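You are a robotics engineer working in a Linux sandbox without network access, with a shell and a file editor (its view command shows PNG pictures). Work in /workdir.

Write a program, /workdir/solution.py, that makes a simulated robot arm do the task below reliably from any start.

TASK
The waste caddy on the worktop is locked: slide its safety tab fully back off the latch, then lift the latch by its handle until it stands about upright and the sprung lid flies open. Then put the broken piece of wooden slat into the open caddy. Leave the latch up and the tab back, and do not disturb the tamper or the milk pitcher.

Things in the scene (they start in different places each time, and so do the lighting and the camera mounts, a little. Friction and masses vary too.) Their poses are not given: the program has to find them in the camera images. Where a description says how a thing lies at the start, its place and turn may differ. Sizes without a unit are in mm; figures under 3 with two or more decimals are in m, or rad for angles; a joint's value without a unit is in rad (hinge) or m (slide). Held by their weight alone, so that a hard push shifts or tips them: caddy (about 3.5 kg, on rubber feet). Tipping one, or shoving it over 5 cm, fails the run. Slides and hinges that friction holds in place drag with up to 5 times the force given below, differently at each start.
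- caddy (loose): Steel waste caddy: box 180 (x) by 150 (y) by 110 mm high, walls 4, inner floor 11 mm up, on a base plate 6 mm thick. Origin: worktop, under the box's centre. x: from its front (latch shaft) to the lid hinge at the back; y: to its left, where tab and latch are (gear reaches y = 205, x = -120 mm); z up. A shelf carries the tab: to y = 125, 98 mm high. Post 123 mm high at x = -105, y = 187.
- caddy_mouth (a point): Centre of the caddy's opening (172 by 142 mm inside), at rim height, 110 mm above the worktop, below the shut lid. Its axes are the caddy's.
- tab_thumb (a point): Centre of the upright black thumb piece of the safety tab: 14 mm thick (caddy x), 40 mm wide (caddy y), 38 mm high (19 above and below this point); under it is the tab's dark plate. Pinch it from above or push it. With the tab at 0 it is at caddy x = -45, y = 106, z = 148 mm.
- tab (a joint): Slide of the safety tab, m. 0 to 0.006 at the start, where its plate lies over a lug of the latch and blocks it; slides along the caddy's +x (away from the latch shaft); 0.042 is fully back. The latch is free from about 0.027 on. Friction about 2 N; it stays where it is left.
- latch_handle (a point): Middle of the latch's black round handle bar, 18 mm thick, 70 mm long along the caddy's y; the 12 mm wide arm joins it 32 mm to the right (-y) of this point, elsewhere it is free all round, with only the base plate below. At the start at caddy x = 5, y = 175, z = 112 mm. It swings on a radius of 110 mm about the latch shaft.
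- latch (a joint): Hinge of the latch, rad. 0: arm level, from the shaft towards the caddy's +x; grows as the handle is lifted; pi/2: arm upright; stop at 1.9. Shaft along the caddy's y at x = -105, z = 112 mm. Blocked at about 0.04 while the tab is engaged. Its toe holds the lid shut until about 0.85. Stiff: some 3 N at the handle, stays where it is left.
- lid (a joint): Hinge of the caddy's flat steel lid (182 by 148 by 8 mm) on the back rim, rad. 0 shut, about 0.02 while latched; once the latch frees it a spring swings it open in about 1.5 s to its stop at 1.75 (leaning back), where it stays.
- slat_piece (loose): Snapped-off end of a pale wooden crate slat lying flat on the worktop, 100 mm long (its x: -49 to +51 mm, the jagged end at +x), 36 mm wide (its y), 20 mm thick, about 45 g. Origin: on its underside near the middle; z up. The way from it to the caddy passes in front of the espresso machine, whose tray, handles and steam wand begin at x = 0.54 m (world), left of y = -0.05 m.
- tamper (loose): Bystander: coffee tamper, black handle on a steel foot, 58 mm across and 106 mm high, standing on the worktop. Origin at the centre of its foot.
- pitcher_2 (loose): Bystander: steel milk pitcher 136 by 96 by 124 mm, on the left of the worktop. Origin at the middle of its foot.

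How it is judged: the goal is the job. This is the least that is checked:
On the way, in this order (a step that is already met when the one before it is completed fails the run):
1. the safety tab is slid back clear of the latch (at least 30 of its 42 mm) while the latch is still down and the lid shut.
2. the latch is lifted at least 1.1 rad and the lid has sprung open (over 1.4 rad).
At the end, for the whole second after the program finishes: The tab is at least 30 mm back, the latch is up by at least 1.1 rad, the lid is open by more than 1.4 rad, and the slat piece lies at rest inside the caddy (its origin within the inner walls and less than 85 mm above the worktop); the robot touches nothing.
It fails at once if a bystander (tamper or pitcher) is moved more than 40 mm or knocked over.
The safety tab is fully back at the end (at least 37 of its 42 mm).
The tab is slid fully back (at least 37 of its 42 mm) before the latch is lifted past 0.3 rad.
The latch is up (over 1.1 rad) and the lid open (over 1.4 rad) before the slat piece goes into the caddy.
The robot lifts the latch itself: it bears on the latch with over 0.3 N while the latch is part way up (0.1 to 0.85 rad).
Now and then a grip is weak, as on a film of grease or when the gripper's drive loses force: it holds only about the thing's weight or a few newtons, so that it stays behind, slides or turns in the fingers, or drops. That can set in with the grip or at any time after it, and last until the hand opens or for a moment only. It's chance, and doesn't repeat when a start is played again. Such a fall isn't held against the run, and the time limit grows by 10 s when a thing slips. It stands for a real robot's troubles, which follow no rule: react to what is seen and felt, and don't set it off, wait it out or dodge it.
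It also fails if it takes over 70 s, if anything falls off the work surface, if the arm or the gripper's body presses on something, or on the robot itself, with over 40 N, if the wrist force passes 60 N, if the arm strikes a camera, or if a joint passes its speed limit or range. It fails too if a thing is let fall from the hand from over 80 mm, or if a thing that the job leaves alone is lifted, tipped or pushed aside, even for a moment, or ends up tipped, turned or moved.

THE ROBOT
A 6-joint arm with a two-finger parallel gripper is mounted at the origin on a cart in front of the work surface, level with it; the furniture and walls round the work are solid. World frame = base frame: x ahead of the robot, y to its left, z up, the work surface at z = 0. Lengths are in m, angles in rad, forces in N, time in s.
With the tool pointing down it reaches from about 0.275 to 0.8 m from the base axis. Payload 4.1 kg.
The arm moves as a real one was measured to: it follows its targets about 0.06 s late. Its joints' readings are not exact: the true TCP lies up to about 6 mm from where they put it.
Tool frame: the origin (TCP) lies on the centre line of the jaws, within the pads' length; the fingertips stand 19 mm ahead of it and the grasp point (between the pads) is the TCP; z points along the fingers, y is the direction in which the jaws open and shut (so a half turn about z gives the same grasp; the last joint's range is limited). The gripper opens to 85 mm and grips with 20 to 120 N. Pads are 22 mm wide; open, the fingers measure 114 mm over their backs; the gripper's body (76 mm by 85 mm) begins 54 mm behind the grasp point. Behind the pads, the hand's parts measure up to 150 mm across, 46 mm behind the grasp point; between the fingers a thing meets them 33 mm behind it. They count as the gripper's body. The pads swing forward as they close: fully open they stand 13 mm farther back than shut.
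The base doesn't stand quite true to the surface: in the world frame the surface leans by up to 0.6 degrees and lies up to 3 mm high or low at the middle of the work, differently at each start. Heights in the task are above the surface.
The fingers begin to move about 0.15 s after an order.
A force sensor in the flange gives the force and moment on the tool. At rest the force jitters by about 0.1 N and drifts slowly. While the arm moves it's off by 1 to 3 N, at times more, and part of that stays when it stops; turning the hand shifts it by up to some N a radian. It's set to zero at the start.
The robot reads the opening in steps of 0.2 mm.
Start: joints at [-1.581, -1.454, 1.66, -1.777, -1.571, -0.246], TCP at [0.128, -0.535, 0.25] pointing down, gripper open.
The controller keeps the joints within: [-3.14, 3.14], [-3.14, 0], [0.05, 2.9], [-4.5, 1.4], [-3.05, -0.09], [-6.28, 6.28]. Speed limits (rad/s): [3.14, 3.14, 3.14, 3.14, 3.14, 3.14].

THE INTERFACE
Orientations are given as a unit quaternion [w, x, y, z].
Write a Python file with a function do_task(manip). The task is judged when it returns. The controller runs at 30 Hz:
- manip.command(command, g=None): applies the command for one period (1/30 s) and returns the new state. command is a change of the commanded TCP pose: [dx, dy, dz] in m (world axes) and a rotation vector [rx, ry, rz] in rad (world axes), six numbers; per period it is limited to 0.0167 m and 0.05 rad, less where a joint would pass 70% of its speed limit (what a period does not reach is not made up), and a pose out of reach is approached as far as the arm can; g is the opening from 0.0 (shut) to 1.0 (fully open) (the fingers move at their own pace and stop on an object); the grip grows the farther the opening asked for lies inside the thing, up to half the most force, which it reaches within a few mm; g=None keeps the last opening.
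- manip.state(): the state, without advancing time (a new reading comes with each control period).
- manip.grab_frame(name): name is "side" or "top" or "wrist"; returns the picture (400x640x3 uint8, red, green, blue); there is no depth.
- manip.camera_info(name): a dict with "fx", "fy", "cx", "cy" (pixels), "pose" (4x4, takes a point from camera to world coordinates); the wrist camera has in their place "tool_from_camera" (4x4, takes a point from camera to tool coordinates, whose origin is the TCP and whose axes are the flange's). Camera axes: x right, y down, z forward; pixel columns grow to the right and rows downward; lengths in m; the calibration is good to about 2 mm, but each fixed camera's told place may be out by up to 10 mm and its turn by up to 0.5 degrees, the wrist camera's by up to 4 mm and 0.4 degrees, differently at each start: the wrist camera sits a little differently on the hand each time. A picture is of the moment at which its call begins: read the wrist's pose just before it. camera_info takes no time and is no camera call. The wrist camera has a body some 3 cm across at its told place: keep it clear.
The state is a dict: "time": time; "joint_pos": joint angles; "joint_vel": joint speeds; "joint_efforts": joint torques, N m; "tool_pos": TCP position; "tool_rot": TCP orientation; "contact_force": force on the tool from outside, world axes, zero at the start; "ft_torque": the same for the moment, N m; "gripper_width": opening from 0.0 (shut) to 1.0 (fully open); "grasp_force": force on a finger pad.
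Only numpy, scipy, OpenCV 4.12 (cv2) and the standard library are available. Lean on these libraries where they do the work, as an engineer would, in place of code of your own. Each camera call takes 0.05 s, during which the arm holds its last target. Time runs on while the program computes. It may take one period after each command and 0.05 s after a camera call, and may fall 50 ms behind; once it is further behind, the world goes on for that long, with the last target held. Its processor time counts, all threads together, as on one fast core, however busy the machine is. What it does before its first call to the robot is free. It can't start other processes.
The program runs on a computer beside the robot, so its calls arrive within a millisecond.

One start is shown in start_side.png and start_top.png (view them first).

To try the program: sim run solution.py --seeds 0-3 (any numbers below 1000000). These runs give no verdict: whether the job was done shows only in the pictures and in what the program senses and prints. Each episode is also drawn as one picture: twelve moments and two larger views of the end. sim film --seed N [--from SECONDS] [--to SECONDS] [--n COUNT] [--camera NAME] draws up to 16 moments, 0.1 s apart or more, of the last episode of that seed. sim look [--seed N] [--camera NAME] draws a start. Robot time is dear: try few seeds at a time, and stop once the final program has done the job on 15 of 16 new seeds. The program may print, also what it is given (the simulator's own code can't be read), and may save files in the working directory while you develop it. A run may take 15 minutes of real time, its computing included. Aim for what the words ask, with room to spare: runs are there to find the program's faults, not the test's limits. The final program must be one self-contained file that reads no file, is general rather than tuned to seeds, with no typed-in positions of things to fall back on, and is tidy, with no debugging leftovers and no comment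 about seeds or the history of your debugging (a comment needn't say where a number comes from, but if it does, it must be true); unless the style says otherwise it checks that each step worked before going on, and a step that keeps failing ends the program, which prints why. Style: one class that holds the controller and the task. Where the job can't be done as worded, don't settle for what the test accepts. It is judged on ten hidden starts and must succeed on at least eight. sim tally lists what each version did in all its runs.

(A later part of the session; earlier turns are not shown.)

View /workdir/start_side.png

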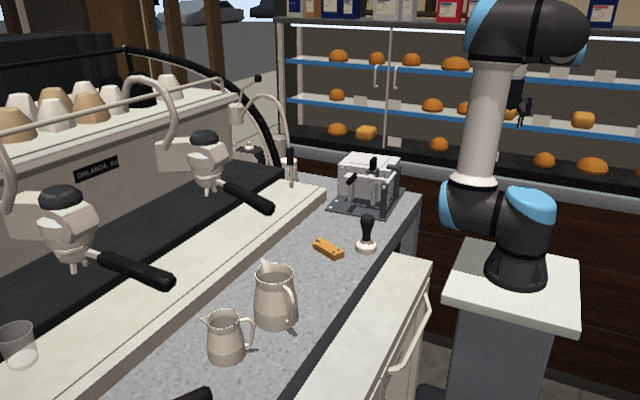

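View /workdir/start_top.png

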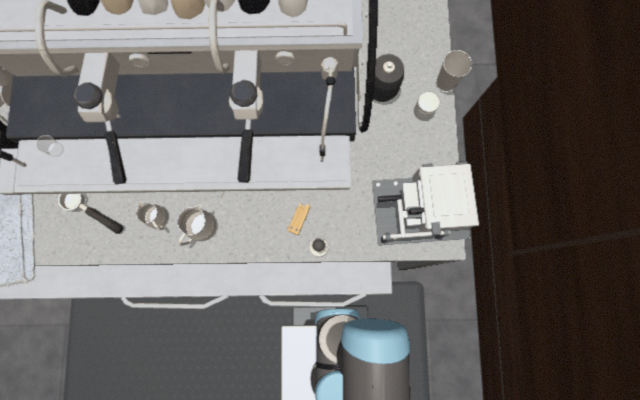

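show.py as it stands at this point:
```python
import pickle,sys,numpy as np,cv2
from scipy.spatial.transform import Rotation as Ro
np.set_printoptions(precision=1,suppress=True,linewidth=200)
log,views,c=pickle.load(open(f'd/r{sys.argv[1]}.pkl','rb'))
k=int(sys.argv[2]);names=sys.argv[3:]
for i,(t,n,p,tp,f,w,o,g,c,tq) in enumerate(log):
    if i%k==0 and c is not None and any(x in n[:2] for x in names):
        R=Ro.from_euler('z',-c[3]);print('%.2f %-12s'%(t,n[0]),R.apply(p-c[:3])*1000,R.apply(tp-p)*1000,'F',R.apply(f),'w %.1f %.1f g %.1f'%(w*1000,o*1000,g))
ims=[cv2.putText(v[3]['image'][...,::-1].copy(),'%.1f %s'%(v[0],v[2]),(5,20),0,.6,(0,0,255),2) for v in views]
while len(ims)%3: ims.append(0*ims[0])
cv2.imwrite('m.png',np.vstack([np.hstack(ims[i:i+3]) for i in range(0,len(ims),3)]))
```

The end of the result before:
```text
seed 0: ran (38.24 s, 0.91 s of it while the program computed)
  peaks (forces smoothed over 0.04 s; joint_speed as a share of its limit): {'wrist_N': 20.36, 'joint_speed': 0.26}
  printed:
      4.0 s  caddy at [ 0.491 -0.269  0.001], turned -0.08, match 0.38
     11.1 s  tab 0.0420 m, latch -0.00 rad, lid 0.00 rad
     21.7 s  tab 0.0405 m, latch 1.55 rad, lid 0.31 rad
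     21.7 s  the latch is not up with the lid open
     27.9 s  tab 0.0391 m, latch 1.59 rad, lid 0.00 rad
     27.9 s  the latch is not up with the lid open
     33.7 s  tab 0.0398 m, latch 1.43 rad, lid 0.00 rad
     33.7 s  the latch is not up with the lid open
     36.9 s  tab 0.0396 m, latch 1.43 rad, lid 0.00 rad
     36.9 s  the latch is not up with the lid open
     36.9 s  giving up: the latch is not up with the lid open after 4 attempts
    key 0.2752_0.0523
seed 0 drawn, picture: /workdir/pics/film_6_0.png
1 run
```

```bash
cd /workdir; python3 show.py 0.2752_0.0523 3 slide_tab pinch swing_latch | awk '$1<21'
```

View /workdir/m.png

View /workdir/pics/film_6_0.png

```text
4.79 move         [-56.2 114.1 256.1] [0.9 0.3 2.1] F [ 2.3 -0.5  0.8] w 85.0 0.0 g 0.0
4.89 move         [-60.8 112.1 245.1] [2.6 0.9 6.1] F [ 2.7 -0.3  1.1] w 83.6 0.0 g 0.0
4.99 move         [-66.9 109.4 230.4] [3.  1.3 7.2] F [ 3.  -0.4  0.4] w 70.6 0.0 g 0.0
5.09 move         [-72.2 107.  217.5] [2.3 1.1 5.7] F [ 1.3 -0.4 -1.4] w 56.3 0.0 g 0.0
5.19 move         [-74.5 106.  212. ] [0.5 0.4 1.5] F [ 1.1 -1.6 -1.3] w 41.2 0.0 g 0.0
5.89 probe        [-74.5 106.  204.1] [ 0.2 -0.1  4. ] F [-0.1 -0.6  0.7] w 0.0 0.0 g 0.0
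5.99 probe        [-74.5 106.  196.2] [ 0.  -0.   3.8] F [0.3 0.9 0.1] w 0.0 0.0 g 0.0
6.09 probe        [-74.5 106.  188.3] [ 0.  -0.   3.8] F [ 0.1  0.5 -0.4] w 0.0 0.0 g 0.0
6.19 probe        [-74.5 106.  180.4] [-0.  -0.   3.7] F [-0.2 -0.4 -0. ] w 0.0 0.0 g 0.0
6.29 probe        [-74.5 106.  172.5] [ 0.  -0.   3.8] F [-0.7 -0.4  0.3] w 0.0 0.0 g 0.0
6.39 probe        [-74.5 106.  164.6] [ 0.  -0.   3.8] F [-0.2 -0.2 -0.1] w 0.0 0.0 g 0.0
6.69 slide_tab    [-72.8 106.  162. ] [-1.1  0.   0. ] F [ 0.3  0.2 -0.1] w 0.0 0.0 g 0.0
6.79 slide_tab    [-70.3 106.  162. ] [-1.2 -0.  -0. ] F [-0.1 -0.1 -0.4] w 0.0 0.0 g 0.0
6.89 slide_tab    [-67.8 106.  162. ] [-1.2 -0.   0. ] F [ 0.1 -0.   0.3] w 0.0 0.0 g 0.0
6.99 slide_tab    [-65.3 106.  162. ] [-1.2  0.   0. ] F [ 0.2  0.  -0.2] w 0.0 0.0 g 0.0
7.09 slide_tab    [-62.8 106.  162. ] [-1.2  0.   0. ] F [-0.3  0.3 -0.2] w 0.0 0.0 g 0.0
7.19 slide_tab    [-60.3 106.  162. ] [-1.2 -0.   0. ] F [ 0.2  0.3 -0. ] w 0.0 0.0 g 0.0
7.29 slide_tab    [-57.8 106.  162. ] [-1.6  0.  -0.1] F [-9.1  1.3  4.5] w -0.0 0.0 g 4.5
7.39 slide_tab    [-55.3 106.  162. ] [-1.6 -0.  -0.1] F [-8.8  0.9  4.6] w -0.0 0.0 g 4.5
7.49 slide_tab    [-52.8 106.  162. ] [-1.6 -0.  -0.1] F [-8.7  0.9  4.3] w -0.0 0.0 g 4.5
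7.59 slide_tab    [-50.3 106.  162. ] [-1.6 -0.1 -0.1] F [-8.6  0.6  3.7] w -0.0 0.0 g 4.5
7.69 slide_tab    [-47.8 106.  162. ] [-1.6 -0.1 -0. ] F [-8.7  0.6  3.9] w -0.0 0.0 g 4.5
7.79 slide_tab    [-45.3 106.  162. ] [-1.7 -0.1 -0.1] F [-8.6  0.5  3.6] w -0.0 0.0 g 4.5
7.89 slide_tab    [-42.8 106.  162. ] [-1.7 -0.1 -0.1] F [-8.4  0.   4. ] w -0.0 0.0 g 4.5
7.99 slide_tab    [-40.3 106.  162. ] [-1.7 -0.1 -0.1] F [-9.2 -0.9  3.6] w -0.0 0.0 g 4.5
8.09 slide_tab    [-37.8 106.  162. ] [-1.7 -0.2 -0.1] F [-8.8 -0.3  3.8] w -0.0 0.0 g 4.5
8.19 slide_tab    [-35.3 106.  162. ] [-1.7 -0.2 -0. ] F [-8.8 -0.7  3.8] w -0.0 0.0 g 4.5
8.29 slide_tab    [-33.8 106.  162. ] [-1.  -0.2 -0.1] F [-8.5 -1.   3.5] w -0.0 0.0 g 4.5
8.39 slide_tab    [-32.8 106.  162. ] [-0.9 -0.2 -0. ] F [-9.  -1.4  3.8] w -0.0 0.0 g 4.4
8.49 slide_tab    [-31.8 106.  162. ] [-1.  -0.2 -0.1] F [-8.7 -1.3  3.5] w -0.0 0.0 g 4.4
8.59 slide_tab    [-30.8 106.  162. ] [-1.  -0.2 -0. ] F [-8.8 -1.3  3.2] w -0.0 0.0 g 4.4
8.69 slide_tab    [-29.8 106.  162. ] [-1.  -0.2 -0.1] F [-8.9 -1.5  3.3] w -0.0 0.0 g 4.4
8.79 slide_tab    [-28.8 106.  162. ] [-1.  -0.3 -0. ] F [-8.5 -1.5  3.2] w -0.0 0.0 g 4.4
8.89 slide_tab    [-27.8 106.  162. ] [-1.  -0.2 -0. ] F [-8.9 -1.6  3.3] w -0.0 0.0 g 4.4
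8.99 slide_tab    [-26.8 106.  162. ] [-1.  -0.2 -0.1] F [-8.9 -1.9  3.6] w -0.0 0.0 g 4.4
9.09 slide_tab    [-25.8 106.  162. ] [-1.  -0.3 -0. ] F [-9.3 -2.1  3.4] w -0.0 0.0 g 4.4
9.19 slide_tab    [-24.8 106.  162. ] [-1.  -0.3 -0. ] F [-8.8 -2.3  3.4] w -0.0 0.0 g 4.4
9.29 slide_tab    [-23.8 106.  162. ] [-1.  -0.3 -0.1] F [-8.5 -2.   3.2] w -0.0 0.0 g 4.4
9.39 slide_tab    [-22.8 106.  162. ] [-1.  -0.3 -0. ] F [-9.  -1.9  3.2] w -0.0 0.0 g 4.4
9.49 slide_tab    [-21.8 106.  162. ] [-1.  -0.3 -0. ] F [-8.9 -2.2  3. ] w -0.0 0.0 g 4.4
9.59 hold         [-21.1 106.  162. ] [-1.1 -0.3 -0.1] F [-18.   -0.9   7.9] w -0.0 0.0 g 9.3
9.69 move         [-21.7 106.  162. ] [-0.5 -0.3 -0.1] F [-17.5  -0.9   7.7] w -0.0 0.0 g 9.1
9.79 move         [-27.1 106.  162. ] [ 2.6 -0.2  0. ] F [ 0.5  0.1 -0.2] w -0.0 0.0 g 0.0
9.89 move         [-29.1 106.  162.7] [ 0.4  0.  -0.6] F [-0.7 -0.3 -0.6] w 0.0 0.0 g 0.0
9.99 move         [-29.1 106.  171.9] [-0.2  0.1 -5.4] F [-0.4  0.7 -2.3] w 0.0 0.0 g 0.0
10.09 move         [-29.1 106.  187. ] [-0.1  0.  -7.7] F [ 0.8  0.2 -0.7] w 0.0 0.0 g 0.0
10.19 move         [-29.1 106.  202.1] [ 0.  -0.  -6.9] F [-0.1  1.   0.1] w 0.0 0.0 g 0.0
10.29 move         [-29.1 106.  211.3] [ 0.2 -0.1 -3.3] F [ 0.4 -0.3  0.8] w 0.0 0.0 g 0.0
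13.44 pinch        [  5.  180.  103.8] [ 0. -0. -0.] F [-0.2  0.3 -0. ] w 44.9 42.3 g 0.0
13.54 pinch        [  5.  180.  103.8] [ 0.  0. -0.] F [-0.2  0.1  0.1] w 44.9 34.3 g 0.0
13.64 pinch        [  5.  180.  103.8] [ 0. -0.  0.] F [ 0.   0.1 -0.2] w 38.5 28.2 g 0.0
13.74 pinch        [  5.  180.  103.8] [ 0. -0.  0.] F [0.1 0.1 0. ] w 30.3 25.7 g 0.0
13.84 pinch        [  5.  180.  103.8] [0. 0. 0.] F [-0.   0.2 -0.1] w 26.8 23.2 g 0.0
13.94 pinch        [  5.  180.  103.8] [ 0. -0.  0.] F [-0.2  0.2  0.1] w 24.3 20.7 g 0.0
14.04 pinch        [  5.  180.  103.8] [-0. -0. -0.] F [-0.1  0.4  0. ] w 21.7 18.2 g 0.0
14.14 pinch        [  5.1 180.  103.8] [0.1 0.  0.1] F [ 7.5  1.  -2.2] w 19.3 16.0 g 3.6
14.24 pinch        [  6.2 180.  103.8] [-0.   0.   0.2] F [ 5.8  0.3 -1.6] w 17.2 16.0 g 24.3
14.34 pinch        [  6.4 180.  103.8] [ 0.1 -0.   0.1] F [-1.6  0.5  3.2] w 16.9 16.0 g 38.9
14.44 pinch        [  6.3 180.  103.8] [ 0.1 -0.   0.1] F [-0.7  0.5  2.5] w 16.9 16.0 g 38.9
14.54 pinch        [  6.3 180.  103.8] [ 0.1 -0.   0.2] F [-0.5  0.3  2.3] w 16.9 16.0 g 38.9
14.64 pinch        [  6.3 180.  103.8] [ 0.1 -0.   0.1] F [-0.6  0.3  2.2] w 16.9 16.0 g 38.9
14.74 pinch        [  6.3 180.  103.8] [ 0.1 -0.   0.2] F [-0.5  0.4  2.1] w 16.9 16.0 g 38.9
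14.84 swing_latch  [  6.3 180.  103.8] [ 0.1 -0.   0.1] F [-0.5  0.2  2.1] w 16.9 16.0 g 38.9
14.94 swing_latch  [  6.3 180.  104.6] [-0.  -0.  -0.4] F [ 1.7 -0.6 -4.2] w 16.9 16.0 g 38.6
15.04 swing_latch  [  6.4 180.  106. ] [-0.1  0.  -1.1] F [ 3.6 -1.  -8.4] w 16.9 16.0 g 38.5
15.14 swing_latch  [  6.4 180.  108.1] [-0.2  0.  -1.6] F [  3.1  -1.1 -10.2] w 16.9 16.0 g 38.5
15.24 swing_latch  [  6.4 180.  111. ] [-0.2  0.  -2. ] F [  4.3  -1.3 -12.7] w 16.9 16.0 g 38.4
15.34 swing_latch  [  6.2 180.  114.6] [-0.1 -0.  -2.4] F [  3.2  -2.1 -13.8] w 16.9 16.0 g 38.3
15.44 swing_latch  [  5.8 180.  118.8] [-0.1 -0.  -2.8] F [  3.2  -2.3 -12. ] w 16.9 16.0 g 38.2
15.54 swing_latch  [  5.2 180.  123.5] [ 0.  -0.  -2.9] F [  2.7  -2.6 -11.8] w 16.9 16.0 g 38.0
15.64 swing_latch  [  4.4 179.9 128.2] [ 0.1 -0.  -2.9] F [  3.3  -2.1 -12. ] w 16.9 16.0 g 37.9
15.74 swing_latch  [  3.5 179.9 132.9] [ 0.2 -0.1 -2.9] F [  3.3  -2.2 -12. ] w 16.7 16.0 g 37.8
15.84 swing_latch  [  2.3 179.9 137.5] [ 0.3 -0.1 -2.9] F [  2.6  -2.2 -13.5] w 16.7 16.0 g 37.5
15.94 swing_latch  [  1.  179.9 142.1] [ 0.4 -0.1 -2.9] F [  2.6  -2.  -13.5] w 16.7 16.0 g 37.3
16.04 swing_latch  [ -0.4 179.9 146.6] [ 0.4 -0.1 -2.9] F [  2.8  -3.1 -13. ] w 16.7 16.0 g 37.2
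16.14 swing_latch  [ -2.  179.9 151. ] [ 0.5 -0.  -2.8] F [  2.6  -2.3 -13.3] w 16.7 16.0 g 37.0
16.24 swing_latch  [ -3.9 179.8 155.4] [ 0.6 -0.  -2.8] F [  2.8  -2.5 -12.9] w 16.7 16.0 g 36.9
16.34 swing_latch  [ -5.9 179.8 159.7] [ 0.7 -0.1 -2.7] F [  3.1  -2.5 -12.9] w 16.7 16.0 g 36.7
16.44 swing_latch  [ -8.  179.8 163.8] [ 0.8 -0.  -2.7] F [  3.   -2.4 -13.2] w 16.7 16.0 g 36.6
16.54 swing_latch  [-10.4 179.8 167.9] [ 0.9 -0.  -2.6] F [  3.7  -1.7 -13.2] w 16.7 16.0 g 36.4
16.64 swing_latch  [-12.8 179.8 171.9] [ 1.  -0.  -2.5] F [  4.   -1.5 -12.2] w 16.7 16.0 g 36.4
16.74 swing_latch  [-15.5 179.8 175.8] [ 1.2 -0.  -2.4] F [  4.7  -0.9 -11. ] w 16.7 16.0 g 36.2
16.84 swing_latch  [-18.2 179.8 179.6] [ 1.3 -0.  -2.4] F [  5.6  -1.3 -11. ] w 16.7 16.0 g 36.0
16.94 swing_latch  [-21.1 179.8 183.3] [ 1.4 -0.  -2.3] F [  5.1  -2.1 -12.1] w 16.7 16.0 g 35.8
17.04 swing_latch  [-24.1 179.8 186.9] [ 1.5 -0.  -2.2] F [  5.6  -1.9 -11.4] w 16.7 16.0 g 35.6
17.14 swing_latch  [-27.3 179.8 190.3] [ 1.6  0.  -2.1] F [ 6.4 -0.5 -9.8] w 16.7 16.0 g 35.6
17.24 swing_latch  [-30.5 179.8 193.6] [ 1.7 -0.  -2. ] F [  6.5  -1.7 -11.2] w 16.7 16.0 g 35.3
17.34 swing_latch  [-33.9 179.8 196.8] [ 1.8  0.  -1.9] F [  7.2  -1.1 -10.5] w 16.7 16.0 g 35.3
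17.44 swing_latch  [-37.5 179.8 199.8] [ 1.9  0.  -1.8] F [  7.2  -1.5 -10.8] w 16.7 16.0 g 35.0
17.54 swing_latch  [-41.1 179.8 202.7] [ 2.   0.  -1.7] F [ 8.   0.1 -9.4] w 16.7 16.0 g 35.1
17.64 swing_latch  [-44.8 179.8 205.4] [ 2.1  0.1 -1.5] F [  8.7  -0.3 -10.2] w 16.7 16.0 g 34.7
17.74 swing_latch  [-48.6 179.8 207.9] [ 2.2  0.  -1.4] F [ 8.4 -0.  -7.9] w 16.7 16.0 g 34.7
17.84 swing_latch  [-52.4 179.8 210.4] [ 2.2  0.1 -1.3] F [ 9.1  0.4 -8.1] w 16.7 16.0 g 34.6
17.94 swing_latch  [-56.4 179.8 212.7] [ 2.3  0.1 -1.2] F [ 9.5  0.3 -8.5] w 16.7 16.0 g 34.3
18.04 swing_latch  [-60.4 179.8 214.8] [ 2.4  0.1 -1.1] F [ 9.8  0.5 -7.4] w 16.7 16.0 g 34.2
18.14 swing_latch  [-64.5 179.8 216.8] [ 2.5  0.1 -1. ] F [ 9.5  0.6 -6.8] w 16.7 16.0 g 34.1
18.24 swing_latch  [-68.7 179.8 218.6] [ 2.5  0.1 -0.9] F [ 9.3  0.5 -6.9] w 16.7 16.0 g 34.0
18.34 swing_latch  [-72.9 179.8 220.3] [ 2.5  0.1 -0.8] F [ 9.6 -0.6 -7.8] w 16.7 16.0 g 33.8
18.44 swing_latch  [-77.2 179.8 221.6] [ 2.4  0.  -0.8] F [ 8.9 -0.6 -9. ] w 16.7 16.0 g 33.6
18.54 swing_latch  [-81.5 179.8 222.7] [ 2.4  0.1 -0.8] F [ 9.5 -1.  -8.6] w 16.7 16.0 g 33.6
18.64 swing_latch  [-85.6 179.8 223.5] [ 2.4  0.  -0.4] F [ 9.7 -0.1 -7.5] w 16.7 16.0 g 33.5
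18.74 swing_latch  [-89.  179.8 224.2] [ 2.3  0.  -0.2] F [10.7  0.1 -3.7] w 16.7 16.0 g 33.7
18.84 swing_latch  [-92.  179.8 224.8] [2.1 0.  0. ] F [10.9  1.  -3.1] w 16.7 16.0 g 33.5
18.94 swing_latch  [-94.6 179.8 225.2] [2.  0.  0.1] F [11.6  0.9 -1.7] w 16.7 16.0 g 33.5
19.04 swing_latch  [-96.8 179.8 225.6] [1.8 0.  0.3] F [11.8  0.2 -3.3] w 16.7 16.0 g 33.3
19.14 swing_latch  [-98.7 179.8 225.8] [1.7 0.  0.3] F [11.1  0.8 -1.1] w 16.7 16.0 g 33.3
19.24 swing_latch  [-100.3  179.8  226. ] [1.6 0.  0.4] F [11.2  1.3 -1.5] w 16.7 16.0 g 33.2
19.34 swing_latch  [-101.7  179.8  226.2] [1.5 0.  0.4] F [11.5  0.9 -2. ] w 16.7 16.0 g 33.2
19.44 swing_latch  [-102.9  179.8  226.3] [1.5 0.  0.5] F [11.6  1.3 -1.1] w 16.7 16.0 g 33.1
19.54 swing_latch  [-103.9  179.8  226.4] [1.4 0.  0.5] F [11.7  1.3  0.1] w 16.7 16.0 g 33.1
19.64 hold         [-104.2  179.8  226.4] [1.  0.  0.6] F [12.2  1.6 -0.7] w 16.7 16.0 g 33.1
```

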